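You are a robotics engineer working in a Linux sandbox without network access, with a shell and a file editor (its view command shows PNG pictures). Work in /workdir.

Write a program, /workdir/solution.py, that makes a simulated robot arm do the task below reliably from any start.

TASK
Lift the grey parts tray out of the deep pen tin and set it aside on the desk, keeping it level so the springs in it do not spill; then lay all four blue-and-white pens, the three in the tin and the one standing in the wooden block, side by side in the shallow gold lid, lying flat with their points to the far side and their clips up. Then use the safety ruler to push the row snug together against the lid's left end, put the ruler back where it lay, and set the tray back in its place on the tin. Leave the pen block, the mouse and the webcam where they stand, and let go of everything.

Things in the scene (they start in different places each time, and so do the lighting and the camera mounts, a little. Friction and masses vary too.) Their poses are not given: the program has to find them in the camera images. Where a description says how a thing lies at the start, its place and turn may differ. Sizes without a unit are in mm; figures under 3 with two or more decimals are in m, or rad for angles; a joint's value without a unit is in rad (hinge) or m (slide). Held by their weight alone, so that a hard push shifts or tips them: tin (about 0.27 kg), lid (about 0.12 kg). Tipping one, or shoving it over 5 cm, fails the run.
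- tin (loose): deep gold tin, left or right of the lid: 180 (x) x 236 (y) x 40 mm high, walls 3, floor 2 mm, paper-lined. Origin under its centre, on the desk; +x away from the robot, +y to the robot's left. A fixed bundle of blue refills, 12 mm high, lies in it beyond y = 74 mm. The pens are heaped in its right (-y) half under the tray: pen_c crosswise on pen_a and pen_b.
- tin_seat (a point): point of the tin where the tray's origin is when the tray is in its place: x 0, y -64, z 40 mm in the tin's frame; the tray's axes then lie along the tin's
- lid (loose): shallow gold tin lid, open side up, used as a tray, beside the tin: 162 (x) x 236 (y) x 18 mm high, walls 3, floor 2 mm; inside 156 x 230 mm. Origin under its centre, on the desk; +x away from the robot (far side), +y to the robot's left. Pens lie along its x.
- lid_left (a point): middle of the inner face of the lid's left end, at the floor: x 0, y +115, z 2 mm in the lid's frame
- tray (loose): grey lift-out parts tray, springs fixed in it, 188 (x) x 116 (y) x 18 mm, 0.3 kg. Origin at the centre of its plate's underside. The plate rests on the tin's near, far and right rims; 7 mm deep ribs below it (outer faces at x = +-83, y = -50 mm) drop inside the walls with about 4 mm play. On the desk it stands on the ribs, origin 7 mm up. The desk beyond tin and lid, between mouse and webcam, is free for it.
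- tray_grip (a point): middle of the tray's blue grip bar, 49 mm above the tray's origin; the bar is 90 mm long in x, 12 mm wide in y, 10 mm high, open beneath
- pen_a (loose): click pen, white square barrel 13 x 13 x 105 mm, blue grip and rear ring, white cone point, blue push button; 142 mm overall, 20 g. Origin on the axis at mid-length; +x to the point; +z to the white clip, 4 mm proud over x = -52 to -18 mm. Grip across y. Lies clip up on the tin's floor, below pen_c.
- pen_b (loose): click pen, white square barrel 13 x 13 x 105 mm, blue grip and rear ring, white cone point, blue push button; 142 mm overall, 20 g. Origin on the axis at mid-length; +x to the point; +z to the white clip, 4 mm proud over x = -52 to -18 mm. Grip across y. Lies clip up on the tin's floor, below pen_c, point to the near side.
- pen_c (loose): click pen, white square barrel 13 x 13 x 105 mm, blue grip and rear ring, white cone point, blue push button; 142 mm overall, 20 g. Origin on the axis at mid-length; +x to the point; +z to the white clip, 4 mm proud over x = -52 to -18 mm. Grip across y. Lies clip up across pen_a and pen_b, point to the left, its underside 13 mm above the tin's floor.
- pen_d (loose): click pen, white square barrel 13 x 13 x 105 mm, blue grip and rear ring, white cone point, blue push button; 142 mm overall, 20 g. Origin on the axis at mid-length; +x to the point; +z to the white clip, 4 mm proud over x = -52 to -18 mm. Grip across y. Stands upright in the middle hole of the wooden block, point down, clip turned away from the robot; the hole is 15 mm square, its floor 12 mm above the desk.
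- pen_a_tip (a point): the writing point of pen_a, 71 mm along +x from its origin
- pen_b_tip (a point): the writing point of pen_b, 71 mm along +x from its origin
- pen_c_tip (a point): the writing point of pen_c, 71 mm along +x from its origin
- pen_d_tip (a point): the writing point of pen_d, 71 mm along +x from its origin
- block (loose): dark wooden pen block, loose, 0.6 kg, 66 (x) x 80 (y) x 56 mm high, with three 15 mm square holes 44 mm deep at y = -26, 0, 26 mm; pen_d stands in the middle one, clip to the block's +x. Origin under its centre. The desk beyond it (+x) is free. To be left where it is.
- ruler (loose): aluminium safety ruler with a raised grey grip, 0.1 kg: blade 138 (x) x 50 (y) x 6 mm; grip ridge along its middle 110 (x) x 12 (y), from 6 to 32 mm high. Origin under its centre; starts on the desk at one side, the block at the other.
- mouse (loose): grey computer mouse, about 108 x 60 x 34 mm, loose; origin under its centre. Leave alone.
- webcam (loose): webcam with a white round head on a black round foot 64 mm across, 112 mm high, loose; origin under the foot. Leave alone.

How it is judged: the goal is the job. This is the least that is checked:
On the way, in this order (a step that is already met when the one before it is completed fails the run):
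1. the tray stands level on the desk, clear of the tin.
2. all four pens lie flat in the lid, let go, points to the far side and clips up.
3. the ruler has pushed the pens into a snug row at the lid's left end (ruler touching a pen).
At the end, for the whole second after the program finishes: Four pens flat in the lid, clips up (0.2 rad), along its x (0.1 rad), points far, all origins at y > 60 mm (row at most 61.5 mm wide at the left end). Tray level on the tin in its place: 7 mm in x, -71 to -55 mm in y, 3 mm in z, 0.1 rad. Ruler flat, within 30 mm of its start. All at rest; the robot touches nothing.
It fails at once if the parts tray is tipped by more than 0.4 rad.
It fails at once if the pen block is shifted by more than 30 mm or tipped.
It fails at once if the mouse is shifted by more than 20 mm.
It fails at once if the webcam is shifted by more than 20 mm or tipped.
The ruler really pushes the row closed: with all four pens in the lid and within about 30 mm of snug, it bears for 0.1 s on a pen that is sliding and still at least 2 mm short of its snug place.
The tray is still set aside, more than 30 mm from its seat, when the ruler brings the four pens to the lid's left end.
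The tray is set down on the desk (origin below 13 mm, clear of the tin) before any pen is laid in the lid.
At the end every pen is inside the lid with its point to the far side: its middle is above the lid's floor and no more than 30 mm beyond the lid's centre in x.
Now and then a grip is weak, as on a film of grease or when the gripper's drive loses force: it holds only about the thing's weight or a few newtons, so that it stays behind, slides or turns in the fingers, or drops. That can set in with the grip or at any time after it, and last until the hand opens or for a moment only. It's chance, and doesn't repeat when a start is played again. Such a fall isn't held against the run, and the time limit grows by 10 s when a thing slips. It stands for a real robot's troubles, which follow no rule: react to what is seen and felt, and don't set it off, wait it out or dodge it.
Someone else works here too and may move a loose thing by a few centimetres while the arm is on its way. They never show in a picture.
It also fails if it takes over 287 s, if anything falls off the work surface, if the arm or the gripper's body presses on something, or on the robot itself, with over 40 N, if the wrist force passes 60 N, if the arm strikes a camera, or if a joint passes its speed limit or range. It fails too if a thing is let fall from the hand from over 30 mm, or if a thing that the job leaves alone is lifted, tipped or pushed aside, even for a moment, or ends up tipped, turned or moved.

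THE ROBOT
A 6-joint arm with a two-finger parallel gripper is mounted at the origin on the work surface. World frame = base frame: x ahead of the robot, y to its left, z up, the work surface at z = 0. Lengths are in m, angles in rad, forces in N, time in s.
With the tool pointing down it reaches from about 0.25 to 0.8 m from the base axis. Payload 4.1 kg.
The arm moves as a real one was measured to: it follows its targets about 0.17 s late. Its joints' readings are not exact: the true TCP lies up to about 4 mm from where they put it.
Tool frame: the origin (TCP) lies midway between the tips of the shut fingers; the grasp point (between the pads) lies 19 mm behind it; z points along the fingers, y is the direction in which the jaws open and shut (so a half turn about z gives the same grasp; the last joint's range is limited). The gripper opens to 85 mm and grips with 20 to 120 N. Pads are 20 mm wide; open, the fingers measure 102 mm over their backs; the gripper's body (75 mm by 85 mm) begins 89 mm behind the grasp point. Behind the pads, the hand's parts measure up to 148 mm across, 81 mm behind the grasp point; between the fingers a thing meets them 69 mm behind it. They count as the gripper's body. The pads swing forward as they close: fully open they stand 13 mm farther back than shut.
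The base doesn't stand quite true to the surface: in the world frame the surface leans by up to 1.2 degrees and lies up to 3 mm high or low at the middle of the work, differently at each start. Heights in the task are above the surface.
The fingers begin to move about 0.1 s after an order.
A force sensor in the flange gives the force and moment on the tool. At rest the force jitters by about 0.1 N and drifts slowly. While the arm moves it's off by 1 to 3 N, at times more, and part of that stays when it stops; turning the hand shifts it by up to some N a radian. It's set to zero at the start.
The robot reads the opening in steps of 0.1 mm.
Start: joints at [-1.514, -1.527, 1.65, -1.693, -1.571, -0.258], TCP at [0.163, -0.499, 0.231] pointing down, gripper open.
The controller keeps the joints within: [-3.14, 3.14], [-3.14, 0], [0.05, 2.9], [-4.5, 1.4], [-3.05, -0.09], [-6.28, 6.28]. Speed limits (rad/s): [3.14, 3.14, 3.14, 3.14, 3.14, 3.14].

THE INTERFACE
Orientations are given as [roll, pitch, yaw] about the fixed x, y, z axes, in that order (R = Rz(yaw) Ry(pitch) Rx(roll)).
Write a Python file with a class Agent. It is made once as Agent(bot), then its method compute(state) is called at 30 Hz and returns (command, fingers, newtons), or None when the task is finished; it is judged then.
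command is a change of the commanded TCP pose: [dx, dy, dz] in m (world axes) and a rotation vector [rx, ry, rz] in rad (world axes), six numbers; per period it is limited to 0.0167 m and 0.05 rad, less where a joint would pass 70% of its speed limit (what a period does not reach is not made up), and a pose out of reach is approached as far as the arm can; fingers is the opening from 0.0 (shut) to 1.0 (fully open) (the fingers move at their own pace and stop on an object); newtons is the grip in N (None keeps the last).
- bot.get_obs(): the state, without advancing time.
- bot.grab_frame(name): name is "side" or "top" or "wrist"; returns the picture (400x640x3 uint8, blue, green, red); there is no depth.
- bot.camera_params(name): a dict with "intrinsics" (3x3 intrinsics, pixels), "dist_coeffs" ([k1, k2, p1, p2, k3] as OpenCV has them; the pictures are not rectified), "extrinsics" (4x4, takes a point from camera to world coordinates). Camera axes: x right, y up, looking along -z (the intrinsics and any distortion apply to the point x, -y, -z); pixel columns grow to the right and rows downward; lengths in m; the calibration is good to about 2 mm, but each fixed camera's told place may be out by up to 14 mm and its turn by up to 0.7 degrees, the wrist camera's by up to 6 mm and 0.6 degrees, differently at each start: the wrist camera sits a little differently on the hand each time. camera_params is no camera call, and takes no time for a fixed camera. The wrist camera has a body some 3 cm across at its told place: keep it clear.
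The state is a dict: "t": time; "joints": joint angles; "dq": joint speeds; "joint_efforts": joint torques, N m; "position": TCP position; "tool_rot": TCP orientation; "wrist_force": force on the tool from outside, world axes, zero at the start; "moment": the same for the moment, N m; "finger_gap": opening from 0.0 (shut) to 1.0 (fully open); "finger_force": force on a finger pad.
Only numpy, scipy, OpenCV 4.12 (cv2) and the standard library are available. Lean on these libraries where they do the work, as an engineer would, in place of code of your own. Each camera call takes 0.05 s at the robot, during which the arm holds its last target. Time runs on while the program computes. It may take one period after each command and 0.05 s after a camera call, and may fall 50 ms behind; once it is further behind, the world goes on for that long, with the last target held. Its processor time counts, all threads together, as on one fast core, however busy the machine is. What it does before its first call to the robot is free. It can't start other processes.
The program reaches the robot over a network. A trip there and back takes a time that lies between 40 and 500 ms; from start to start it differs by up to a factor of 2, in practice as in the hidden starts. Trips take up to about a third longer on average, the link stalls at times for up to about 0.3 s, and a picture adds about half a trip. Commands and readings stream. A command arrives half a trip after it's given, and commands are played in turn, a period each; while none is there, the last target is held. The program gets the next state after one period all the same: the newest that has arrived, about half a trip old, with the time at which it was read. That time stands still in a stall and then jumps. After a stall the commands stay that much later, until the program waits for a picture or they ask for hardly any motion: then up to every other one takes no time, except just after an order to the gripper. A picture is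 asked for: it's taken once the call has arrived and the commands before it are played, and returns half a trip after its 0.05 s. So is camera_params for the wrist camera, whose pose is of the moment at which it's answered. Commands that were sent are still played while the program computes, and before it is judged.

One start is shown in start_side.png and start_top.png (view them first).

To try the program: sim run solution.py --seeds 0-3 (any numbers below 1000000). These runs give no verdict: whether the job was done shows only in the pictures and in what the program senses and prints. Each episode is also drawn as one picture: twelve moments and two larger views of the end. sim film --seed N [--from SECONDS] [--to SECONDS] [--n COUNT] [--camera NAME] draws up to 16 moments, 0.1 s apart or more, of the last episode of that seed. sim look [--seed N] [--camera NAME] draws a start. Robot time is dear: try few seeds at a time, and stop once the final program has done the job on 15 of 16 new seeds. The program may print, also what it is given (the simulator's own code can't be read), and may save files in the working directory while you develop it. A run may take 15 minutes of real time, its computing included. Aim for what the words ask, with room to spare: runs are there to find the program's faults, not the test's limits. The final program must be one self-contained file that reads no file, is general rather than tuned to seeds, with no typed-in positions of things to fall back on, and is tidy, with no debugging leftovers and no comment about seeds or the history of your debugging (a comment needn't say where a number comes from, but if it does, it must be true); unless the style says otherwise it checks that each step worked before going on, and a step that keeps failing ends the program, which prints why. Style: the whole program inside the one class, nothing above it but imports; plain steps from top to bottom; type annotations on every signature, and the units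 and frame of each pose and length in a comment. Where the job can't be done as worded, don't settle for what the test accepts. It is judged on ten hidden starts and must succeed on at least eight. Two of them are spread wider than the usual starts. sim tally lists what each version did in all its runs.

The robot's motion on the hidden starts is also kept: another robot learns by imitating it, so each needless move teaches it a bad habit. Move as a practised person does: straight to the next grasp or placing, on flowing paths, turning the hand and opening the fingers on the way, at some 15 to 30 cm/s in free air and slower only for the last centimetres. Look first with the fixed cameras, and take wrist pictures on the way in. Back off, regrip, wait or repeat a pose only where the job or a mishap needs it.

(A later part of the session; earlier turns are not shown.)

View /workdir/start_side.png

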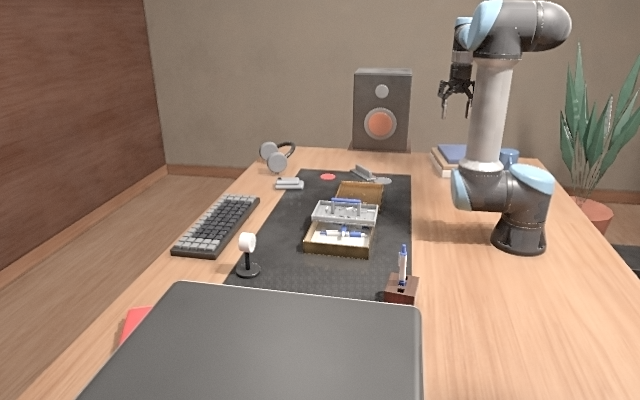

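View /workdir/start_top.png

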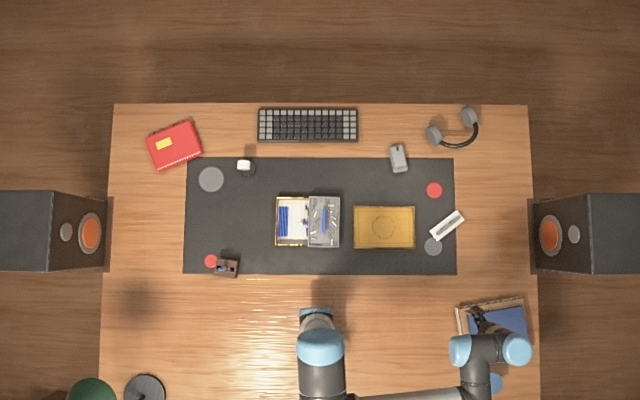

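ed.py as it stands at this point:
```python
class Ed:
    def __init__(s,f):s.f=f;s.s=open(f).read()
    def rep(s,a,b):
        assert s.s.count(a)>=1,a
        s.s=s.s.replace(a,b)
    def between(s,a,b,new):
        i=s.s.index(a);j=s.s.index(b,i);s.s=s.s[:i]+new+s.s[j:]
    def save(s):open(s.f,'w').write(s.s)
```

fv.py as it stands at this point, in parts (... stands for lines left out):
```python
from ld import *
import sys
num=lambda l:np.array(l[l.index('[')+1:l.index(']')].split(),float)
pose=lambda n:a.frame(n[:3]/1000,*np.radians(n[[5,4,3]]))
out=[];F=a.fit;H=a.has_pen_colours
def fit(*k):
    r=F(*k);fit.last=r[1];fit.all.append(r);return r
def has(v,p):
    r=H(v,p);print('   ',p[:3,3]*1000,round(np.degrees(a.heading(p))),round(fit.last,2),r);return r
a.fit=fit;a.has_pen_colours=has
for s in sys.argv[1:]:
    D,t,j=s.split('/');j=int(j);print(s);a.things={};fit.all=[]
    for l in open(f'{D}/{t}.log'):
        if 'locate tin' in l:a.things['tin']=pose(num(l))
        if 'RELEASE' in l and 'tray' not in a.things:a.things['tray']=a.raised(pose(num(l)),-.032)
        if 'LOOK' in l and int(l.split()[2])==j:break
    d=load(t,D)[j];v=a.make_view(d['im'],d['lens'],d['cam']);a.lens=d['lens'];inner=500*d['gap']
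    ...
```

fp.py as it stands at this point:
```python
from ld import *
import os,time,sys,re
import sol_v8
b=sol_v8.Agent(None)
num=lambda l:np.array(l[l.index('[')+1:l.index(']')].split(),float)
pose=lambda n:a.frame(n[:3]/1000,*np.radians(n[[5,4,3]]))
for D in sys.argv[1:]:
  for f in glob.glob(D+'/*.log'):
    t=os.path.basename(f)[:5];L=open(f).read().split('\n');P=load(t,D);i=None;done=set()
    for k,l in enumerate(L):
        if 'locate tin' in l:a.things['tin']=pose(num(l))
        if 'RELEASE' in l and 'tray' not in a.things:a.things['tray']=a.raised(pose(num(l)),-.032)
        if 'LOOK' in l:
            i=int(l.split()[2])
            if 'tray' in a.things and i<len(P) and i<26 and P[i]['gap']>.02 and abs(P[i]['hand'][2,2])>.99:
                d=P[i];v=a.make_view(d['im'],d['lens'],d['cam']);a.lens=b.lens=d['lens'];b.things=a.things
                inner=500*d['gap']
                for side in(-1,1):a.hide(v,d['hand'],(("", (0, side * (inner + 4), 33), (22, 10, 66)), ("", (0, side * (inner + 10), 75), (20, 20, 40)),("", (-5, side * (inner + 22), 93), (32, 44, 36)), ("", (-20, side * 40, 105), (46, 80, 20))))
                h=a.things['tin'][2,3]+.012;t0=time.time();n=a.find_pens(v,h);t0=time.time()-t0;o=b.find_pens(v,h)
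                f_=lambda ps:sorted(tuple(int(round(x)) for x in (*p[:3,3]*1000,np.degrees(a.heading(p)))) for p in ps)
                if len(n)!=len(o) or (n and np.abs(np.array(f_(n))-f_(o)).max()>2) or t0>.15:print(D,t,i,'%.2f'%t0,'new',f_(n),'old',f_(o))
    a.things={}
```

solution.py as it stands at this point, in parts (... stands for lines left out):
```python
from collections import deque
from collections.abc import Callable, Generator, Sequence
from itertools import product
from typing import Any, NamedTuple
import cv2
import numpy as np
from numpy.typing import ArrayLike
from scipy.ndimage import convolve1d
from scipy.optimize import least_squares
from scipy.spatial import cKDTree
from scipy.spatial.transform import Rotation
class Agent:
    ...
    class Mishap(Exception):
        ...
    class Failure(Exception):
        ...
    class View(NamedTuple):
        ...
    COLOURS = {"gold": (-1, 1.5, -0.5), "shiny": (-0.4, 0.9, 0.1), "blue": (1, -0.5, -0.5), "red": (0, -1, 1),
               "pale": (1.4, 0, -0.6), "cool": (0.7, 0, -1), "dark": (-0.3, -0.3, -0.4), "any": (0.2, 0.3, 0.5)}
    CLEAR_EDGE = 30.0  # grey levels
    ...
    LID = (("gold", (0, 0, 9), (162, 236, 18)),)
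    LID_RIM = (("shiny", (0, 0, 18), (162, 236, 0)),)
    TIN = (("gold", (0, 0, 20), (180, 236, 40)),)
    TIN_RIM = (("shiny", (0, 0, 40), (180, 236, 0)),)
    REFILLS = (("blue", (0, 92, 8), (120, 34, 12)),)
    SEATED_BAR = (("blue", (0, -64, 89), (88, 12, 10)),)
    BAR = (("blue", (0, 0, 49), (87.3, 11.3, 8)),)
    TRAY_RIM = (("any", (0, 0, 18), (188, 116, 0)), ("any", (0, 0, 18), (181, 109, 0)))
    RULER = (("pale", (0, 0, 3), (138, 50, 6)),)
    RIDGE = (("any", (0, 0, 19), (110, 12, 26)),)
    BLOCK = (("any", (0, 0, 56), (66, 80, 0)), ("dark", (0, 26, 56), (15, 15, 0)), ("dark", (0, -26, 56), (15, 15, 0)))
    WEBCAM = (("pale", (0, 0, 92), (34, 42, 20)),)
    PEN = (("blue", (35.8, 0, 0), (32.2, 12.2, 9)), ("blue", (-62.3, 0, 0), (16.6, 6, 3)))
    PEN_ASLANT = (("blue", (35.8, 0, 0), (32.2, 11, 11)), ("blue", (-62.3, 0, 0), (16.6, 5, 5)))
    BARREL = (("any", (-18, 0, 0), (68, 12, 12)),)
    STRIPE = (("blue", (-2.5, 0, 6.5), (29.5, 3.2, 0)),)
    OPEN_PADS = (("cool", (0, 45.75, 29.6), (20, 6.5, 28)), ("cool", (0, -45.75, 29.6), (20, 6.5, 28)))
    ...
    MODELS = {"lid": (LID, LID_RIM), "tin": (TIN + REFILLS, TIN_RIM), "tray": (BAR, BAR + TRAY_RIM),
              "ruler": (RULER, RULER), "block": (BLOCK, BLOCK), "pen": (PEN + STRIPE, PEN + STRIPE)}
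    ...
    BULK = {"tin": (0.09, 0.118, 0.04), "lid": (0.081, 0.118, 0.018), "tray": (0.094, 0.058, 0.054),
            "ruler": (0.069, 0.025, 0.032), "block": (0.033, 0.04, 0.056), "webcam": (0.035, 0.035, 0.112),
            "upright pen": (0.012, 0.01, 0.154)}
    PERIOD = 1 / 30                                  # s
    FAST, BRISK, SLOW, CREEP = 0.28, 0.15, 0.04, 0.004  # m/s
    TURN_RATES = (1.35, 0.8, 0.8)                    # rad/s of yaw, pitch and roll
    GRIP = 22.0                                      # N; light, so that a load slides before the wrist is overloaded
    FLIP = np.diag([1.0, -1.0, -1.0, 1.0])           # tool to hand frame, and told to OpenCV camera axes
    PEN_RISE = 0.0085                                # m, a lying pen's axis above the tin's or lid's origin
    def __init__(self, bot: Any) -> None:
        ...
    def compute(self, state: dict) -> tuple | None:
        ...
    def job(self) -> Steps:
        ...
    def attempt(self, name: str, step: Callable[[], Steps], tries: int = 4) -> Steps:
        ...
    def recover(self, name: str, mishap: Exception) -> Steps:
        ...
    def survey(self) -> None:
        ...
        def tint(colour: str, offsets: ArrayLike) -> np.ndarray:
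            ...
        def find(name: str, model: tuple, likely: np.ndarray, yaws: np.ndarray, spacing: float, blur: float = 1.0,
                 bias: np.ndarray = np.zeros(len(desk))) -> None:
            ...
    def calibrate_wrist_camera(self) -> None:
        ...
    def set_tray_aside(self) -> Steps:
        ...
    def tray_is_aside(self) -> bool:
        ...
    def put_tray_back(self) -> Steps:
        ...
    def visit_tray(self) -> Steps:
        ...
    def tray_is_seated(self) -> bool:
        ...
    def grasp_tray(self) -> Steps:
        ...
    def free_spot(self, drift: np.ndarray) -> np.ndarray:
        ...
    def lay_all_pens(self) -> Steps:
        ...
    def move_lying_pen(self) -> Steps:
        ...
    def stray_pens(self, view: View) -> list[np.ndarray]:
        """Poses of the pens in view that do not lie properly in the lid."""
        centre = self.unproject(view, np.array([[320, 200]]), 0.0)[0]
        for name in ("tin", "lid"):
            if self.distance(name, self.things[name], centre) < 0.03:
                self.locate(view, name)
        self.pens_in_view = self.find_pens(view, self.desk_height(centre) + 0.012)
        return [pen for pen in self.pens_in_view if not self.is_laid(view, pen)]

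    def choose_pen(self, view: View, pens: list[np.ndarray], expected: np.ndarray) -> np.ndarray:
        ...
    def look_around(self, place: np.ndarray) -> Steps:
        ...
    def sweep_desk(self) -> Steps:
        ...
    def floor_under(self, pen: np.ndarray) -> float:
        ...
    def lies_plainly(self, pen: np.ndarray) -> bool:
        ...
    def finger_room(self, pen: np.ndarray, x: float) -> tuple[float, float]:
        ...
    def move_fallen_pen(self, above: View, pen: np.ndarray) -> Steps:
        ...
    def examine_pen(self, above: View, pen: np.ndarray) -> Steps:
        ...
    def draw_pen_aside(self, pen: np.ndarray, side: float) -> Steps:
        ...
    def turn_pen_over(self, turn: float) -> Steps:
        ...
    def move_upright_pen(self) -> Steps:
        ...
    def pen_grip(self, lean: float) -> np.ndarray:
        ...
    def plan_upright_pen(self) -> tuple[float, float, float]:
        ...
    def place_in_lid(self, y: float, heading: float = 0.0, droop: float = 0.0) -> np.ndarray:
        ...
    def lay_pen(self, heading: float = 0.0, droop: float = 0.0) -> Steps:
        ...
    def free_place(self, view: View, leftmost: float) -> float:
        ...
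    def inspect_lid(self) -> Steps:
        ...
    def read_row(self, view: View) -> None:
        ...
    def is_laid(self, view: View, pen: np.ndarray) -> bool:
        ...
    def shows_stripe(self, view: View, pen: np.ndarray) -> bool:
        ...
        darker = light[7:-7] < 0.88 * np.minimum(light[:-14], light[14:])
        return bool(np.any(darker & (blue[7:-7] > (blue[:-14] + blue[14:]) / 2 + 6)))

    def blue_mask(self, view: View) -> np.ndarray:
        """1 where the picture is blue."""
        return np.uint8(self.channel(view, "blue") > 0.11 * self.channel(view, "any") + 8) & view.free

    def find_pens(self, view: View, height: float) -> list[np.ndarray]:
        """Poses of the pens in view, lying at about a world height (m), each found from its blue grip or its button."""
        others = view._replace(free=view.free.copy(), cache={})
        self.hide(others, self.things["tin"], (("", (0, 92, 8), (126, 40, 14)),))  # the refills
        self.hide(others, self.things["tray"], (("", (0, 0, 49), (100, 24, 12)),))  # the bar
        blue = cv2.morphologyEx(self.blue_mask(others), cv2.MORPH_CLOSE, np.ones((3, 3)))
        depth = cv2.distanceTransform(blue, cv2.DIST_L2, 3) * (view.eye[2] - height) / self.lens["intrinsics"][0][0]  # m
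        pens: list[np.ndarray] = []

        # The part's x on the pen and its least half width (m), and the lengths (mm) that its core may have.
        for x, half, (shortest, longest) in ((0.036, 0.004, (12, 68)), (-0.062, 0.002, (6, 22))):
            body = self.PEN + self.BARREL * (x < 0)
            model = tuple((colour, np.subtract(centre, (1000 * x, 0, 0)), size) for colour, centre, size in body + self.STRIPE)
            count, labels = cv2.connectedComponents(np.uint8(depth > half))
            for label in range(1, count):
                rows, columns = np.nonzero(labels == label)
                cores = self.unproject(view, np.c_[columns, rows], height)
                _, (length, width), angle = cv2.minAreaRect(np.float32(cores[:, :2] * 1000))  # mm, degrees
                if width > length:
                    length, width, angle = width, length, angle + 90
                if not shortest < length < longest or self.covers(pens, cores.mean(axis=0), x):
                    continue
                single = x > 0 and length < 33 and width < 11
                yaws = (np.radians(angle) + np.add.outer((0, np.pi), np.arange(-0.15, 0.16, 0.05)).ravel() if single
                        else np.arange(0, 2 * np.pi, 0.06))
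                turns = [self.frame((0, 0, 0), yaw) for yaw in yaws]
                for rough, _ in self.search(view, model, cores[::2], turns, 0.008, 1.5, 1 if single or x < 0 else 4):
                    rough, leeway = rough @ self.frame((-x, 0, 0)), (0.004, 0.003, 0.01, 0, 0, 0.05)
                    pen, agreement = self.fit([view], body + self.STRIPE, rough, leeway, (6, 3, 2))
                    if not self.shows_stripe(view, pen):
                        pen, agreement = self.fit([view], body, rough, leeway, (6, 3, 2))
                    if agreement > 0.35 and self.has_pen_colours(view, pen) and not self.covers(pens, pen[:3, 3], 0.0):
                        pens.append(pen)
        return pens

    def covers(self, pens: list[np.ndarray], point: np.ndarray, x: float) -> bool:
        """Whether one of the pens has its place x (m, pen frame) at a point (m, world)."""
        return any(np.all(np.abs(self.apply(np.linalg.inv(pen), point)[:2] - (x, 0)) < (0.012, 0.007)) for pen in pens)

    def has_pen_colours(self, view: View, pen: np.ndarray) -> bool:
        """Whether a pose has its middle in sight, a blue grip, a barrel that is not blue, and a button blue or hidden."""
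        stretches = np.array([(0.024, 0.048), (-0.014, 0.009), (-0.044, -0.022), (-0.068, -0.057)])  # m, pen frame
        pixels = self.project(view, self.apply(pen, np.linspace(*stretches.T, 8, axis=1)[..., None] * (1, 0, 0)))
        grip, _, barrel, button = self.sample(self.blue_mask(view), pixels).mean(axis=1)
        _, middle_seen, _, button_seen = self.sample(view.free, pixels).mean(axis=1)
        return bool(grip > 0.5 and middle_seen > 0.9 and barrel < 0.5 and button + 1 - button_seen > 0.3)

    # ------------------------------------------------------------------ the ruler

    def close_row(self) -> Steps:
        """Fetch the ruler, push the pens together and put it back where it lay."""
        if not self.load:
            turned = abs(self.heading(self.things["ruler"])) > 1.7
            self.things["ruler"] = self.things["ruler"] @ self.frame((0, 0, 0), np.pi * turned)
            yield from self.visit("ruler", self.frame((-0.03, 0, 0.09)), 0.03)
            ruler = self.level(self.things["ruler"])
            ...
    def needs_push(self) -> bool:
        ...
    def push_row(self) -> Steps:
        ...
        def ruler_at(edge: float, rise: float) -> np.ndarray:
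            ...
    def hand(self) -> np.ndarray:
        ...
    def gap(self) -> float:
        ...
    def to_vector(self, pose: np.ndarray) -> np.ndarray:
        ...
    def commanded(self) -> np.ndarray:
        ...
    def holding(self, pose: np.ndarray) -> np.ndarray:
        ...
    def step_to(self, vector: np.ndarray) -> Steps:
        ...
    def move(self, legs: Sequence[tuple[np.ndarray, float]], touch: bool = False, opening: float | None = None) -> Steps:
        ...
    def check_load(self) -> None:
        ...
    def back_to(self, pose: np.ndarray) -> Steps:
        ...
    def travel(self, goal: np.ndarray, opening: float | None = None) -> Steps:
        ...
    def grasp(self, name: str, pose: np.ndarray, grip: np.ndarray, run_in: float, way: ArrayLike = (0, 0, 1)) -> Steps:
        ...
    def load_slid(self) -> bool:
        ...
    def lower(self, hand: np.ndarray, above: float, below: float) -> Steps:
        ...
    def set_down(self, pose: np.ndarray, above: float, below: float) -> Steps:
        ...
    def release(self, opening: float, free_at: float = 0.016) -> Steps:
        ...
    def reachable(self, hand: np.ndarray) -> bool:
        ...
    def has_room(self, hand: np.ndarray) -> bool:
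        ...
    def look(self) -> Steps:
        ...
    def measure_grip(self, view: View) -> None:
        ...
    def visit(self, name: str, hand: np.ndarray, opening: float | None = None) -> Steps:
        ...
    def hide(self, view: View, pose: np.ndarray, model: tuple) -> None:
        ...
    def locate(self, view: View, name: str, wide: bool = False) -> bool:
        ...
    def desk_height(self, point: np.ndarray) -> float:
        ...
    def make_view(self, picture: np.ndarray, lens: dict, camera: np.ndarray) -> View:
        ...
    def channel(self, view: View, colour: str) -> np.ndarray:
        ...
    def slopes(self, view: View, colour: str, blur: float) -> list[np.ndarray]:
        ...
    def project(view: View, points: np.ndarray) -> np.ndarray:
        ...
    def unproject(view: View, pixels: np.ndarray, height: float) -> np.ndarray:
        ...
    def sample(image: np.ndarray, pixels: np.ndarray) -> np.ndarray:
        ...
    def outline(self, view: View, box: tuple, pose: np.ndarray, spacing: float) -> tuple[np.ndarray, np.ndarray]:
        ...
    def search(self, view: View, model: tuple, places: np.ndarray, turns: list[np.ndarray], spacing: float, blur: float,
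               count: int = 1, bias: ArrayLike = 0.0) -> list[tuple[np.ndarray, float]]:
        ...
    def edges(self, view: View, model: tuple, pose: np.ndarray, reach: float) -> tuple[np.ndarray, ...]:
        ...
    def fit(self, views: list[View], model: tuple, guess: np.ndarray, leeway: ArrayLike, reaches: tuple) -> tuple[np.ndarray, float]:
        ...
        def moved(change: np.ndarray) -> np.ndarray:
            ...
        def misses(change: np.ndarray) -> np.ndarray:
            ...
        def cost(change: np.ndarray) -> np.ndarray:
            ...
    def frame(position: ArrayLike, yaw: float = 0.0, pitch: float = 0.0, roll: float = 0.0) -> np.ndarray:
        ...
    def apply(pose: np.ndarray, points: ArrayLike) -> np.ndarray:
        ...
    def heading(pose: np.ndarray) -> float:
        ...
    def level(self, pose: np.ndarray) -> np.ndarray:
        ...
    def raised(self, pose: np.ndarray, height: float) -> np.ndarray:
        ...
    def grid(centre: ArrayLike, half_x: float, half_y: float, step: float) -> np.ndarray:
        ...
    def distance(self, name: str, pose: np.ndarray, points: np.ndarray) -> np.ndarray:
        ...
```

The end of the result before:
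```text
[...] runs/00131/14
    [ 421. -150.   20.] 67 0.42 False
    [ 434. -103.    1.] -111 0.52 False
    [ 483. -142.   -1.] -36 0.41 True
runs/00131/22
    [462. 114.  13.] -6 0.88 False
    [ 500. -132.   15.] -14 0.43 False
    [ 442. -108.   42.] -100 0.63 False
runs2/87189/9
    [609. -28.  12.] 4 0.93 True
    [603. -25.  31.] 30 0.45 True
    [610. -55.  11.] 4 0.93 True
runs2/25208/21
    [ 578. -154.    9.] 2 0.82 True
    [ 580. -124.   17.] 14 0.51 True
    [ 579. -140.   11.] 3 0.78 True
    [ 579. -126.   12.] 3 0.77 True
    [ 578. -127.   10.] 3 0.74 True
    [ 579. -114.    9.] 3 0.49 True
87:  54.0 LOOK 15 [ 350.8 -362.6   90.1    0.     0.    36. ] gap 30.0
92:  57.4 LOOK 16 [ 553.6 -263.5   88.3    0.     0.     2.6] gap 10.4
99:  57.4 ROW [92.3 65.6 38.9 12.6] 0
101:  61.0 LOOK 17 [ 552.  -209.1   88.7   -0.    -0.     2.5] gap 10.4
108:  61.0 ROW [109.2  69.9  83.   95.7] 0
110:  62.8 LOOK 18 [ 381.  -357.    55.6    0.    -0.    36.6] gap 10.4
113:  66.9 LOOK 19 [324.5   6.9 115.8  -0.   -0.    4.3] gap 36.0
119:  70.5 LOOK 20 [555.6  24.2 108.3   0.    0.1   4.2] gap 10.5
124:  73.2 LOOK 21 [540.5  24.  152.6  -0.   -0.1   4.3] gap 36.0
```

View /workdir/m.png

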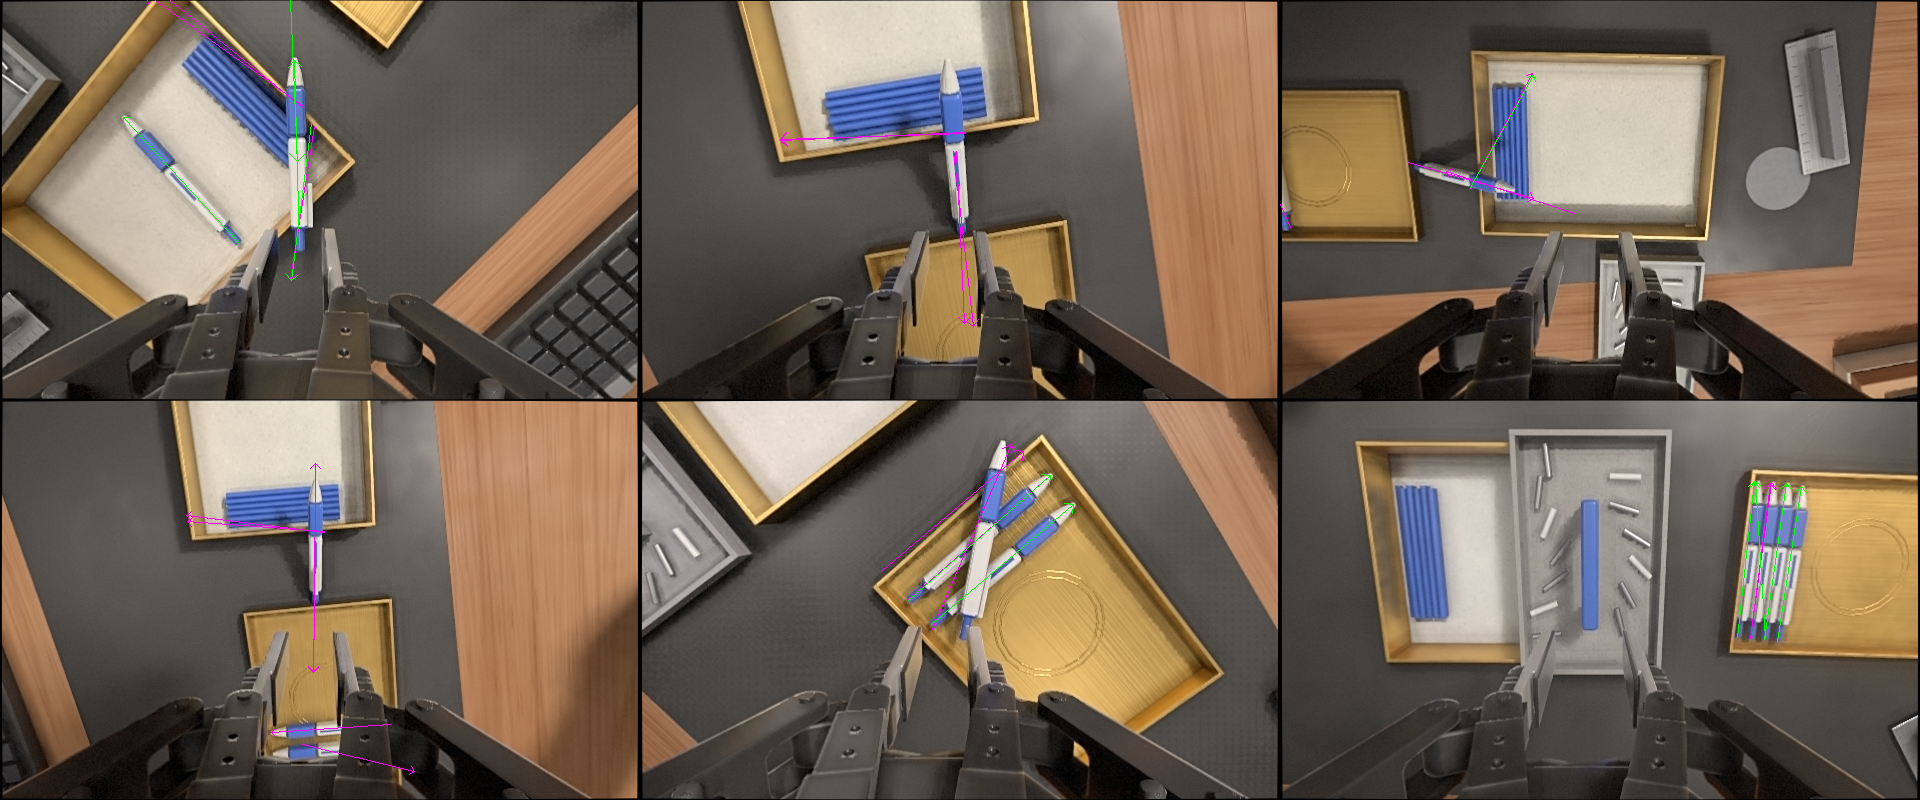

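```bash
cd /workdir && cat > e.py <<'E'
from ed import Ed
e=Ed('solution.py')
e.between('''    def find_pens''','''    # ------------------------------------------------------------------ the ruler''','''    def find_pens(self, view: View, height: float) -> list[np.ndarray]:
        """Poses of the pens in view, lying at a world height (m) or up to 35 mm above it."""
        others = view._replace(free=view.free.copy(), cache={})
        self.hide(others, self.things["tin"], (("", (0, 92, 8), (126, 40, 14)),))  # the refills
        self.hide(others, self.things["tray"], (("", (0, 0, 49), (100, 24, 12)),))  # the bar
        pixel = (view.eye[2] - height) / self.lens["intrinsics"][0][0]  # m
        depth = pixel * cv2.distanceTransform(self.blue_mask(others), cv2.DIST_L2, 3)
        grips = np.argwhere(depth[::2, ::2] > 0.0042) * 2
        buttons = np.argwhere((depth > 0.002) & (cv2.dilate(depth, np.ones((7, 7))) < np.minimum(depth + pixel / 2, 0.004)))

        # Guesses: x, y, z (m, world) and yaw of pens that have their grip on a wide blue patch or their button on a slim one.
        guesses = np.vstack([
            np.c_[self.unproject(view, seeds[::1 + len(seeds) // 150, ::-1], height + rise)[:, None]
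                  - x * np.c_[np.cos(yaws), np.sin(yaws), 0 * yaws], np.tile(yaws, (len(seeds[::1 + len(seeds) // 150]), 1))[..., None]].reshape(-1, 4)
            for (seeds, x), rise, yaws in product(((grips, 0.036), (buttons, -0.062)), (0, 0.017, 0.034), [np.arange(0, 2 * np.pi, 0.04)])])
        scores = self.pen_likeness(view, guesses) if len(guesses) else np.zeros(1)
        pens = []
        while scores.max() > 0.7 and len(pens) < 4:
            best = guesses[scores.argmax()]
            rough, leeway = self.frame(best[:3], best[3]), (0.004, 0.003, 0.01, 0, 0, 0.05)
            pen, agreement = self.fit([view], self.PEN + self.STRIPE, rough, leeway, (6, 3, 2))
            if agreement < 0.7 or not self.shows_stripe(view, pen):
                pen, agreement = self.fit([view], self.PEN + self.BARREL, rough, leeway, (6, 3, 2))
            if agreement > 0.4:
                pens.append(pen)
            for x, radius in ((0.03, 0.009), (0.042, 0.009), (-0.062, 0.009)):  # m: its grip and button are spoken for
                spots = self.pen_pixels(view, guesses, [(0.036 if x > 0 else x, 0)])[0]
                scores[np.linalg.norm(spots - self.project(view, self.apply(rough, (x, 0, 0))), axis=1) < radius / pixel] = 0
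        return pens

    def pen_pixels(self, view: View, guesses: np.ndarray, spots: ArrayLike) -> np.ndarray:
        """Pixels of spots (x, y in m, pen frame) on level pens at guesses (x, y, z in m, world, and yaw)."""
        x, y, z, yaw = guesses.T
        along, across = np.asarray(spots).T[..., None]
        cos, sin = np.cos(yaw), np.sin(yaw)
        return self.project(view, np.stack([x + along * cos - across * sin, y + along * sin + across * cos, z + 0 * along], axis=-1))

    def pen_likeness(self, view: View, guesses: np.ndarray) -> np.ndarray:
        """How well (0 to 1) the picture has a pen's colours at each guess (x, y, z in m, world, and yaw)."""
        blue = np.float32(self.blue_mask(view))
        white = (1 - blue) * (view.image[..., 0] > 0.68 * view.image[..., 2]) * np.clip(self.channel(view, "any") / 50 - 1.3, 0, 1)
        parts = ((0.24, blue, (23, 36, 49), (-3, 3)), (0.2, blue, (-67, -62, -57), (0,)),
                 (0.28, white, (-47, -35, -22, -8, 14), (-4, 4)), (0.1, white, (57, 61), (0,)),
                 (0.12, 1 - blue, (-63,), (-6.5, 6.5)), (0.06, 1 - blue, (36,), (-10, 10)))  # weight, colour, x and y in mm
        scores = np.zeros(len(guesses))
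        for weight, colour, xs, ys in parts:
            pixels = self.pen_pixels(view, guesses, np.array(list(product(xs, ys))) / 1000)
            scores += weight * (0.45 + self.sample(np.float32((colour - 0.45) * view.free), pixels).mean(axis=0))  # hidden: neutral
        return scores

''')
e.save()
f=Ed('fv.py')
f.rep("F=a.fit;H=a.has_pen_colours","F=a.fit")
f.between("def fit(*k)","for s in sys","""def fit(*k):
    r=F(*k);fit.all.append(r);p=r[0];q=k[2];print('   ',len(k[1]),k[1][-1][0],p[:3,3]*1000,round(np.degrees(a.heading(p))),round(r[1],2),'%.2f'%a.pen_likeness(k[0][0],np.array([[*q[:3,3],a.heading(q)]]))[0]);return r
a.fit=fit
""");f.save()
E
python3 e.py; python3 fv.py runs/70296/9 runs/00131/9 runs/00131/14 runs/00131/22 runs2/87189/9 runs2/25208/21; sed -i 's/t0>.15/t0>.3/' fp.py; python3 fp.py runs runs1 runs2
```

View /workdir/m.png

```text
runs/70296/9
    3 blue [ 512. -103.   10.] 170 0.98 1.00
    3 blue [573. -19.  51.] 131 0.6 0.92
    3 any [573. -19.  45.] 131 0.81 0.92
    3 blue [523. -66.  25.] -140 0.12 0.79
    3 any [522. -66.  22.] -140 0.12 0.79
    3 blue [596. -48.  37.] -53 0.3 0.77
    3 any [596. -47.  39.] -52 0.46 0.77
runs/00131/9
    3 blue [ 443. -154.   35.] 94 0.26 0.73
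    3 any [ 444. -158.   38.] 95 0.22 0.73
runs/00131/14
    3 blue [ 420. -149.   18.] 66 0.41 0.75
    3 any [ 420. -148.   14.] 66 0.37 0.75
    3 blue [ 443. -119.   27.] -103 0.36 0.75
    3 any [ 444. -119.   26.] -100 0.39 0.75
runs/00131/22
    3 blue [ 426. -163.   29.] 72 0.41 0.72
    3 any [ 433. -164.   20.] 82 0.37 0.72
    3 blue [533. 108.  12.] 176 0.96 0.70
    3 any [533. 110.  10.] 176 0.98 0.70
runs2/87189/9
    3 blue [609. -28.  12.] 4 0.77 1.00
    3 any [609. -28.  12.] 4 0.83 1.00
    3 blue [610. -55.  11.] 4 0.93 1.00
    3 blue [608. -32.  35.] 42 0.58 0.93
    3 any [609. -32.  28.] 42 0.89 0.93
runs2/25208/21
    3 blue [ 578. -142.   13.] -12 0.49 0.97
    3 any [ 578. -142.   14.] -12 0.6 0.97
    3 blue [ 580. -124.   17.] 14 0.51 0.97
    3 any [ 580. -124.   17.] 14 0.58 0.97
    3 blue [ 578. -127.   11.] -9 0.45 0.94
    3 any [ 579. -129.   14.] -12 0.58 0.94
    3 blue [ 579. -137.   19.] 13 0.45 0.91
    3 any [ 579. -134.   18.] 16 0.53 0.91
runs 47955 11 0.16 new [(339, -238, 24, -7)] old [(336, -238, 12, -7), (483, -50, 10, 4)]
runs 47955 12 0.12 new [(338, -239, 14, -7), (483, -50, 9, 5)] old [(337, -239, 15, -7)]
runs 47955 14 0.13 new [(338, -238, 14, -6), (485, -45, 2, 4)] old [(338, -238, 15, -6)]
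runs 00131 4 0.49 new [(455, -314, 5, -1), (456, -280, 24, 81), (460, -246, 9, -174)] old [(456, -314, 6, -1), (456, -280, 24, 81), (461, -246, 10, -174)]
runs 00131 13 0.23 new [(434, -164, 19, -100), (463, 114, 5, -4), (466, 142, 5, -4), (468, 170, 4, -4)] old [(463, 114, 5, -4), (466, 142, 5, -4), (468, 170, 4, -4)]
runs 00131 15 0.18 new [(462, 112, 5, -4), (465, 140, 5, -4), (467, 168, 4, -4), (471, 152, 23, -4)] old [(462, 112, 5, -4), (465, 140, 4, -4), (467, 168, 4, -4)]
runs 00131 16 0.25 new [(394, 116, 10, 178), (463, 113, 5, -4), (466, 142, 3, -4), (468, 170, 4, -4)] old [(463, 113, 4, -4), (466, 142, 3, -4), (468, 170, 4, -4)]
runs 00131 17 0.07 new [(464, 108, 9, -5), (469, 131, 12, -2)] old [(466, 106, 11, -5), (467, 103, 14, -5), (467, 103, 14, -5), (467, 103, 14, -5), (468, 133, 11, -5)]
runs 00131 18 0.22 new [(407, 148, -9, 176), (463, 114, 8, -4), (466, 141, 9, -4), (468, 170, 5, -4)] old [(463, 114, 8, -4), (466, 141, 9, -4), (468, 170, 5, -4)]
runs 00131 19 0.30 new [(395, 144, 10, 178), (463, 113, 5, -4), (466, 142, 5, -4), (468, 170, 3, -4)] old [(463, 113, 6, -4), (466, 142, 5, -4), (468, 170, 3, -4)]
runs 00131 20 0.07 new [] old [(445, -101, 60, -99)]
runs 00131 21 0.04 new [(433, -165, 29, 81)] old []
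runs 00131 22 0.11 new [(533, 110, 10, 176)] old [(444, -95, 41, -101), (462, 114, 13, -6)]
runs 00131 24 0.09 new [(533, 110, 9, 176)] old [(444, -95, 41, -101), (462, 114, 13, -5), (535, 134, 15, 176)]
runs 00131 25 0.25 new [(407, 148, -10, 177), (464, 114, 7, -4), (467, 141, 9, -4), (468, 170, 6, -4)] old [(464, 114, 8, -4), (467, 141, 9, -4), (468, 170, 6, -4)]
runs 70296 4 0.26 new [(506, -179, 10, -14), (510, -143, 28, 86), (510, -143, 29, 86), (513, -103, 14, 169)] old [(506, -179, 10, -14), (510, -143, 27, 86), (513, -102, 13, 170)]
runs 70296 7 0.32 new [(463, 141, 14, 8), (476, 295, 17, 3)] old [(463, 142, 14, 8), (476, 295, 17, 3), (512, -96, 17, 170)]
runs 70296 9 0.26 new [(512, -103, 10, 170), (573, -19, 45, 131), (596, -47, 39, -52)] old [(512, -103, 10, 170), (571, -20, 43, 129)]
runs 70296 11 0.22 new [(512, -103, 11, 170), (575, -18, 52, 132), (599, -45, 43, -49)] old [(512, -103, 10, 170), (575, -18, 52, 132)]
runs1 32501 8 0.23 new [(510, 65, 37, 178), (572, 242, 11, -169), (582, 45, 9, -1)] old [(572, 242, 12, -169), (582, 45, 9, -1)]
runs1 32501 19 0.26 new [(578, 24, 12, -1), (581, 37, 10, -1), (581, 50, 16, -14), (581, 55, 11, 4)] old [(578, 24, 12, -1), (581, 37, 10, -1), (581, 50, 11, -1), (581, 62, 10, -1)]
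runs1 28771 4 0.32 new [(487, -265, 13, 8), (491, -226, 30, 85), (493, -186, 16, 180)] old [(487, -265, 13, 9), (491, -226, 30, 85), (493, -187, 16, 180)]
runs1 28771 8 0.07 new [(495, -186, 19, 180)] old [(495, -186, 19, -180)]
runs1 17778 14 0.17 new [(526, 172, 15, -54), (539, 256, 12, -5), (542, 283, 13, -5), (615, 298, 21, 173)] old [(526, 171, 16, -54), (539, 256, 12, -5), (542, 283, 13, -5), (543, 305, 23, -6)]
runs1 03999 6 0.28 new [(488, -118, 3, -5), (494, 82, 8, -5), (497, 9, 2, 170)] old [(488, -118, 3, -5), (494, 82, 8, -5), (497, 9, 2, 170), (501, -112, 14, -5), (501, -112, 14, -5), (501, -112, 14, -5)]
runs1 03999 19 0.30 new [(485, -140, 4, -4), (488, -118, 1, -7), (488, -117, 15, -22), (489, -111, 10, 8)] old [(485, -140, 4, -4), (486, -127, 3, -4), (489, -115, 4, -4), (489, -101, 5, -4)]
runs1 21842 4 0.38 new [(475, 53, 26, 92), (476, 17, 9, 179), (484, 91, 11, -5), (488, -21, -1, -78)] old [(475, 53, 27, 92), (476, 17, 9, 179), (484, 91, 11, -5)]
runs1 21842 6 0.25 new [(475, 17, 8, 179), (483, 91, 13, -5), (533, -113, 8, -5)] old [(475, 17, 8, 179), (483, 91, 13, -5)]
runs1 21842 8 0.42 new [(477, 18, 13, 179), (532, -139, 8, -5), (534, -112, 10, -5), (536, -136, 14, -5)] old [(477, 18, 13, 179), (532, -139, 9, -5)]
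runs1 67928 8 0.23 new [(429, -86, 8, 168), (500, -103, 17, -25), (511, -66, 13, -179)] old [(500, -103, 17, -25), (511, -66, 13, -179)]
runs2 64513 4 0.27 new [(497, 17, 11, 172), (503, 89, 13, -2), (505, 52, 29, 93), (511, -9, 10, -84)] old [(497, 17, 11, 172), (503, 89, 13, -2), (505, 52, 29, 93)]
runs2 64513 10 0.23 new [(497, 17, 14, 172), (542, -187, 8, -5), (543, -125, 66, -8), (545, -157, 11, -5)] old [(497, 17, 14, 172), (542, -187, 8, -5), (545, -156, 12, -5)]
runs2 64513 19 0.08 new [] old [(535, -186, 3, -5), (594, -123, 20, -95)]
runs2 64513 21 0.24 new [(542, -181, 11, -6), (545, -156, 11, -6), (545, -155, 18, -20), (545, -153, 15, 6)] old [(542, -181, 11, -6), (544, -168, 11, -5), (545, -155, 12, -5), (547, -142, 12, -5)]
runs2 00131 3 0.45 new [] old []
runs2 00131 5 0.48 new [(456, -314, 6, -1), (456, -280, 23, 81), (460, -247, 9, -174)] old [(456, -314, 6, -1), (456, -280, 23, 81), (460, -247, 10, -174)]
runs2 00131 10 0.11 new [(395, -86, -4, -149)] old [(397, -87, 4, -149)]
runs2 00131 11 0.14 new [(398, -88, 7, -149), (414, -79, 4, 28)] old [(398, -88, 7, -149)]
runs2 52049 3 0.35 new [] old []
runs2 52049 5 0.22 new [(391, -196, 12, -3), (394, -236, 27, 83), (401, -269, 11, -167)] old [(391, -196, 12, -3), (394, -236, 26, 83), (399, -271, 1, -166), (649, -184, 28, -176)]
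runs2 52049 10 0.14 new [(390, -196, 13, -3), (400, -269, 11, -167)] old [(390, -196, 13, -3), (399, -270, 8, -166)]
runs2 87189 4 0.33 new [(573, 92, 10, -106), (589, 149, 30, 76), (593, 186, 16, 11), (595, 114, 12, 171)] old [(589, 149, 29, 76), (593, 186, 16, 11), (595, 114, 12, 171)]
runs2 87189 8 0.21 new [(597, 116, 16, 171), (611, -27, 11, 3), (613, -53, 11, 3), (614, -46, 22, 3)] old [(597, 116, 16, 171), (611, -27, 11, 3), (613, -53, 11, 3)]
runs2 87189 9 0.23 new [(609, -32, 28, 42), (609, -28, 12, 4), (610, -55, 11, 4)] old [(603, -25, 31, 30), (609, -28, 12, 4), (610, -55, 11, 4)]
runs2 03188 4 0.34 new [(518, 153, 37, -113), (537, 252, 10, -5), (541, 179, 6, -180), (542, 218, 24, 76)] old [(537, 252, 10, -5), (541, 179, 6, -180), (542, 218, 24, 76)]
runs2 03188 6 0.31 new [(535, 254, 11, -5), (539, 181, 7, 180), (540, 62, 8, -5)] old [(535, 254, 11, -5), (539, 181, 7, 180), (540, 62, 8, -5)]
runs2 03188 8 0.21 new [(508, 41, 21, -5), (541, 63, 12, -5), (542, 183, 9, -180), (576, 185, 1, -5)] old [(508, 41, 21, -5), (541, 63, 12, -5), (542, 183, 9, -180)]
runs2 03188 21 0.27 new [(538, 40, 8, -5), (541, 60, 14, -1), (541, 67, 17, -18), (541, 71, 8, 0)] old [(538, 40, 8, -5), (539, 53, 7, -5), (541, 66, 7, -5), (541, 79, 7, -5)]
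runs2 70296 4 0.31 new [(506, -179, 10, -14), (510, -143, 27, 86), (513, -103, 14, 170), (515, -204, -12, -86)] old [(506, -179, 10, -14), (510, -143, 27, 86), (513, -102, 13, 170)]
runs2 70296 6 0.30 new [(506, -178, 14, -14), (513, -102, 12, 169)] old [(506, -178, 15, -14), (513, -102, 12, 169)]
runs2 70296 7 0.27 new [(463, 129, 28, 3), (476, 295, 17, 3)] old [(464, 129, 25, 2), (476, 295, 17, 3), (512, -96, 18, 170)]
runs2 70296 8 0.15 new [(466, 136, 14, 4), (514, -103, 16, 170)] old [(465, 128, 22, -3), (514, -103, 15, 170)]
runs2 70296 9 0.30 new [(428, 128, 13, -178), (464, 130, 15, 2), (476, 295, 17, 3)] old [(464, 129, 25, 2), (476, 295, 17, 3), (512, -95, 18, 170)]
runs2 25208 4 0.31 new [(573, 86, 11, -3), (577, 50, 25, 98), (578, 15, -4, -177)] old [(573, 86, 11, -3), (577, 50, 25, 98), (578, 17, 6, -176)]
runs2 25208 6 0.28 new [(546, -146, 23, 14), (572, 89, 8, -3), (579, 16, 17, -177), (640, 22, 7, -1)] old [(546, -146, 23, 14), (572, 89, 8, -3), (579, 17, 15, -176)]
runs2 25208 8 0.19 new [(568, 12, -19, -176), (572, 87, 14, -4), (577, 18, 5, -177), (580, -132, 10, 3)] old [(572, 87, 14, -4), (577, 18, 5, -177), (580, -132, 10, 3)]
runs2 25208 21 0.22 new [(578, -142, 14, -12), (579, -134, 18, 16), (579, -129, 14, -12), (580, -124, 17, 14)] old [(578, -154, 9, 2), (579, -140, 11, 3), (579, -126, 12, 3), (580, -124, 17, 14)]
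```

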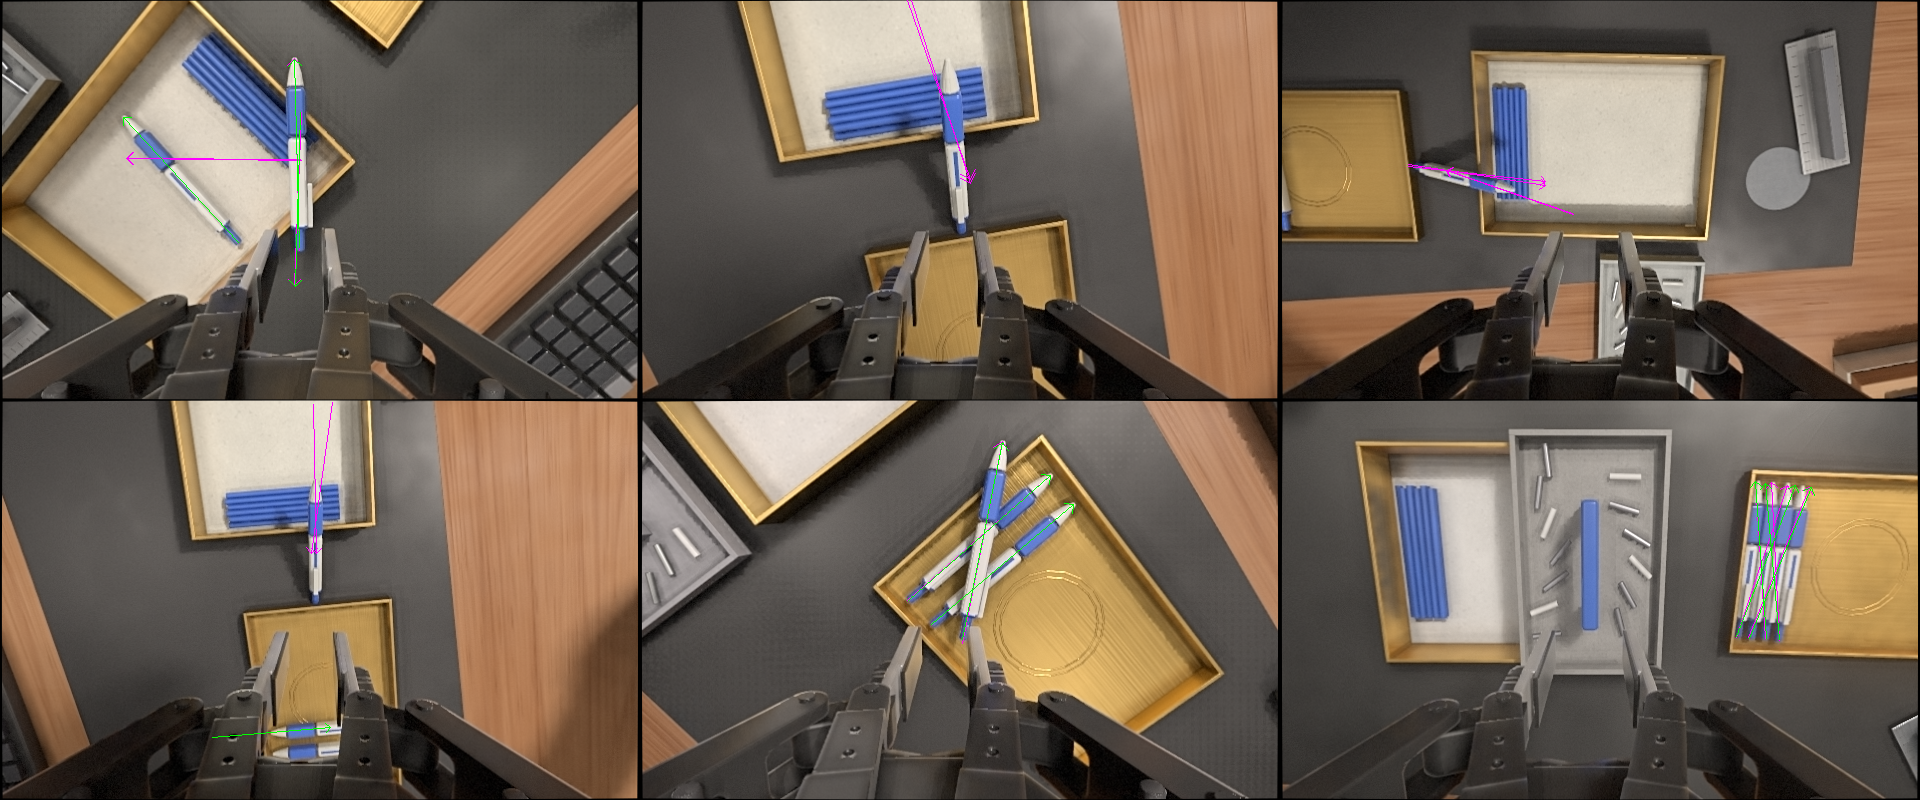

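```bash
cd /workdir && cat > e.py <<'E'
from ed import Ed
e=Ed('solution.py')
e.between('''    def find_pens''','''    # ------------------------------------------------------------------ the ruler''','''    def find_pens(self, view: View, height: float) -> list[np.ndarray]:
        """Poses of the pens whose blue grips stand out in a view, lying at about a world height (m)."""
        rest = view._replace(free=view.free.copy(), cache={})
        self.hide(rest, self.things["tin"], self.REFILLS)
        self.hide(rest, self.things["tray"], (("", (0, 0, 49), (100, 24, 12)),))
        pixel = (view.eye[2] - height) / self.lens["intrinsics"][0][0]  # m
        depth = cv2.distanceTransform(cv2.morphologyEx(self.blue_mask(rest), cv2.MORPH_CLOSE, np.ones((3, 3))), cv2.DIST_L2, 3)
        count, labels = cv2.connectedComponents(np.uint8(depth * pixel > 0.004))
        pens = []
        for label in range(1, count):
            rows, columns = np.nonzero(labels == label)
            cores = self.unproject(view, np.c_[columns, rows], height)
            _, (length, width), angle = cv2.minAreaRect(np.float32(cores[:, :2] * 1000))  # mm, degrees
            if width > length:
                length, width, angle = width, length, angle + 90
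            if 12 < length < 33 and width < 11:
                yaws = np.radians(angle) + np.add.outer((0, np.pi), np.arange(-0.15, 0.16, 0.05)).ravel()
                pens += self.match_pens(view, self.PEN, cores[::2], yaws, 1)
            elif 12 < length < 68:  # several grips that touch
                pens += self.match_pens(view, self.PEN, cores[::2], np.arange(0, 2 * np.pi, 0.06), 5)
        return pens

    def find_pens_over_refills(self, view: View) -> list[np.ndarray]:
        """Poses of pens whose grips do not stand out, because the blue refills are behind them."""
        tin = self.things["tin"]
        pixels = self.project(view, self.apply(tin, self.grid((0, 0.092, 0.012), 0.066, 0.024, 0.003)))
        pixels = pixels[self.sample(self.blue_mask(view), pixels[None])[0] > 0]
        grips = np.vstack([self.unproject(view, pixels, tin[2, 3] + rise) for rise in (0.02, 0.032, 0.044)])
        return self.match_pens(view, self.PEN + self.BARREL, grips, np.arange(0, 2 * np.pi, 0.06), 4)[:1]

    def match_pens(self, view: View, body: tuple, grips: np.ndarray, yaws: np.ndarray, count: int) -> list[np.ndarray]:
        """Poses of up to count pens that have their grips among some places (m, world) and head one of some ways."""
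        about_grip = tuple((colour, (x - 36, y, z), size) for colour, (x, y, z), size in body + self.STRIPE)
        pens: list[np.ndarray] = []
        for rough, _ in self.search(view, about_grip, grips, [self.frame((0, 0, 0), yaw) for yaw in yaws], 0.008, 1.5, count):
            rough, leeway = rough @ self.frame((-0.036, 0, 0)), (0.004, 0.003, 0.01, 0, 0, 0.05)
            pen, agreement = self.fit([view], body + self.STRIPE, rough, leeway, (6, 3, 2))
            if not self.shows_stripe(view, pen):
                pen, agreement = self.fit([view], body, rough, leeway, (6, 3, 2))
            new = all(np.linalg.norm((pen - other)[:2] @ (0.036, 0, 0, 1)) > 0.008 for other in pens)
            if agreement > 0.42 and new and self.has_pen_colours(view, pen):
                pens.append(pen)
        return pens

    def has_pen_colours(self, view: View, pen: np.ndarray) -> bool:
        """Whether a pose has its middle in sight, a barrel that is not blue, and a button that is blue or hidden."""
        stretches = np.array([(-0.014, 0.009), (-0.04, -0.022), (-0.068, -0.054)])  # m, pen frame
        pixels = self.project(view, self.apply(pen, np.linspace(*stretches.T, 8, axis=1)[..., None] * (1, 0, 0)))
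        _, barrel, button = self.sample(self.blue_mask(view), pixels).mean(axis=1)
        middle_seen, _, button_seen = self.sample(view.free, pixels).mean(axis=1)
        return bool(middle_seen > 0.9 and barrel < 0.5 and button + 1 - button_seen > 0.2)

''')
e.rep('''        return [pen for pen in self.pens_in_view if not self.is_laid(view, pen)]
''','''        return [pen for pen in self.pens_in_view if not self.is_laid(view, pen)] or self.find_pens_over_refills(view)
''')
e.save()
f=Ed('fv.py')
f.rep(",'%.2f'%a.pen_likeness(k[0][0],np.array([[*q[:3,3],a.heading(q)]]))[0]","");f.rep("+.012);im","+.012) or a.find_pens_over_refills(v);im");f.save()
f=Ed('fp.py');f.rep("n=a.find_pens(v,h);","n=a.find_pens(v,h);r=a.find_pens_over_refills(v);n+=r;");f.rep("t0>.3","t0>1");f.rep("'new',","len(r),'new',");f.save()
E
python3 e.py; python3 fv.py runs/70296/9 runs/00131/9 runs/00131/14 runs/00131/22 runs/00131/21 runs/00131/10 >/dev/null;python3 fp.py runs runs1 runs2
```

```text
runs 47955 11 0.05 0 new [(336, -238, 12, -7)] old [(336, -238, 12, -7), (483, -50, 10, 4)]
runs 00131 8 0.26 1 new [(461, -245, 13, -174), (511, -164, 6, 175)] old [(461, -245, 13, -174)]
runs 00131 10 0.22 1 new [(434, -107, 48, -108)] old []
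runs 00131 13 0.20 1 new [(445, -95, 44, -100), (463, 114, 5, -4), (466, 142, 5, -4), (468, 170, 4, -4)] old [(463, 114, 5, -4), (466, 142, 5, -4), (468, 170, 4, -4)]
runs 00131 14 0.23 1 new [(438, -121, 33, -109)] old []
runs 00131 16 0.27 1 new [(445, -98, 55, -101), (463, 113, 4, -4), (466, 142, 3, -4), (468, 170, 4, -4)] old [(463, 113, 4, -4), (466, 142, 3, -4), (468, 170, 4, -4)]
runs 00131 17 0.27 0 new [(466, 106, 11, -5), (468, 133, 11, -5)] old [(466, 106, 11, -5), (467, 103, 14, -5), (467, 103, 14, -5), (467, 103, 14, -5), (468, 133, 11, -5)]
runs 00131 19 0.26 1 new [(446, -93, 62, -101), (463, 113, 6, -4), (466, 142, 5, -4), (468, 170, 3, -4)] old [(463, 113, 6, -4), (466, 142, 5, -4), (468, 170, 3, -4)]
runs 00131 20 0.33 0 new [] old [(445, -101, 60, -99)]
runs 00131 22 0.24 0 new [] old [(444, -95, 41, -101), (462, 114, 13, -6)]
runs 00131 24 0.29 1 new [(433, -107, 48, -108)] old [(444, -95, 41, -101), (462, 114, 13, -5), (535, 134, 15, 176)]
runs 70296 9 0.29 1 new [(512, -103, 10, 170), (523, 34, 38, -46), (573, -19, 45, 131)] old [(512, -103, 10, 170), (571, -20, 43, 129)]
runs 70296 11 0.22 1 new [(512, -103, 10, 170), (575, -18, 52, 132), (575, -18, 52, 132)] old [(512, -103, 10, 170), (575, -18, 52, 132)]
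runs1 17778 14 0.25 0 new [(526, 171, 16, -54), (539, 256, 12, -5)] old [(526, 171, 16, -54), (539, 256, 12, -5), (542, 283, 13, -5), (543, 305, 23, -6)]
runs1 03999 6 0.42 1 new [(457, 166, 4, -1), (488, -118, 3, -5), (494, 82, 8, -5), (497, 9, 2, 170), (501, -112, 14, -5)] old [(488, -118, 3, -5), (494, 82, 8, -5), (497, 9, 2, 170), (501, -112, 14, -5), (501, -112, 14, -5), (501, -112, 14, -5)]
runs1 21842 8 0.28 1 new [(447, 166, 50, -2), (477, 18, 13, 179), (532, -139, 9, -5)] old [(477, 18, 13, 179), (532, -139, 9, -5)]
runs1 21842 13 0.06 0 new [] old [(522, -202, 16, -5)]
runs1 67928 8 0.26 1 new [(468, 18, 8, -2), (500, -103, 17, -25), (511, -66, 13, -179)] old [(500, -103, 17, -25), (511, -66, 13, -179)]
runs1 67928 14 0.25 1 new [(504, 28, 31, -179), (528, 260, 16, -2), (531, 287, 15, -2), (532, 314, 14, -2), (533, 341, 13, -2)] old [(528, 260, 16, -2), (531, 287, 15, -2), (532, 314, 14, -2), (533, 341, 13, -2)]
runs2 64513 10 0.31 1 new [(469, 166, 23, -3), (497, 17, 14, 172), (542, -187, 8, -5), (545, -156, 12, -5)] old [(497, 17, 14, 172), (542, -187, 8, -5), (545, -156, 12, -5)]
runs2 64513 19 0.14 0 new [(594, -123, 20, -95)] old [(535, -186, 3, -5), (594, -123, 20, -95)]
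runs2 47955 7 0.29 1 new [(457, 318, 53, 2), (475, 4, 11, 5), (496, 252, 10, 178), (497, 176, 11, -2)] old [(475, 4, 11, 5), (496, 252, 10, 178), (497, 176, 11, -2)]
runs2 47955 10 0.03 0 new [] old [(381, -213, 32, 51)]
runs2 52049 5 0.09 0 new [(391, -196, 12, -3), (394, -236, 26, 83), (401, -269, 11, -167)] old [(391, -196, 12, -3), (394, -236, 26, 83), (399, -271, 1, -166), (649, -184, 28, -176)]
runs2 52049 10 0.25 1 new [(351, -117, 7, 4), (390, -196, 13, -3), (400, -269, 12, -167)] old [(390, -196, 13, -3), (399, -270, 8, -166)]
```

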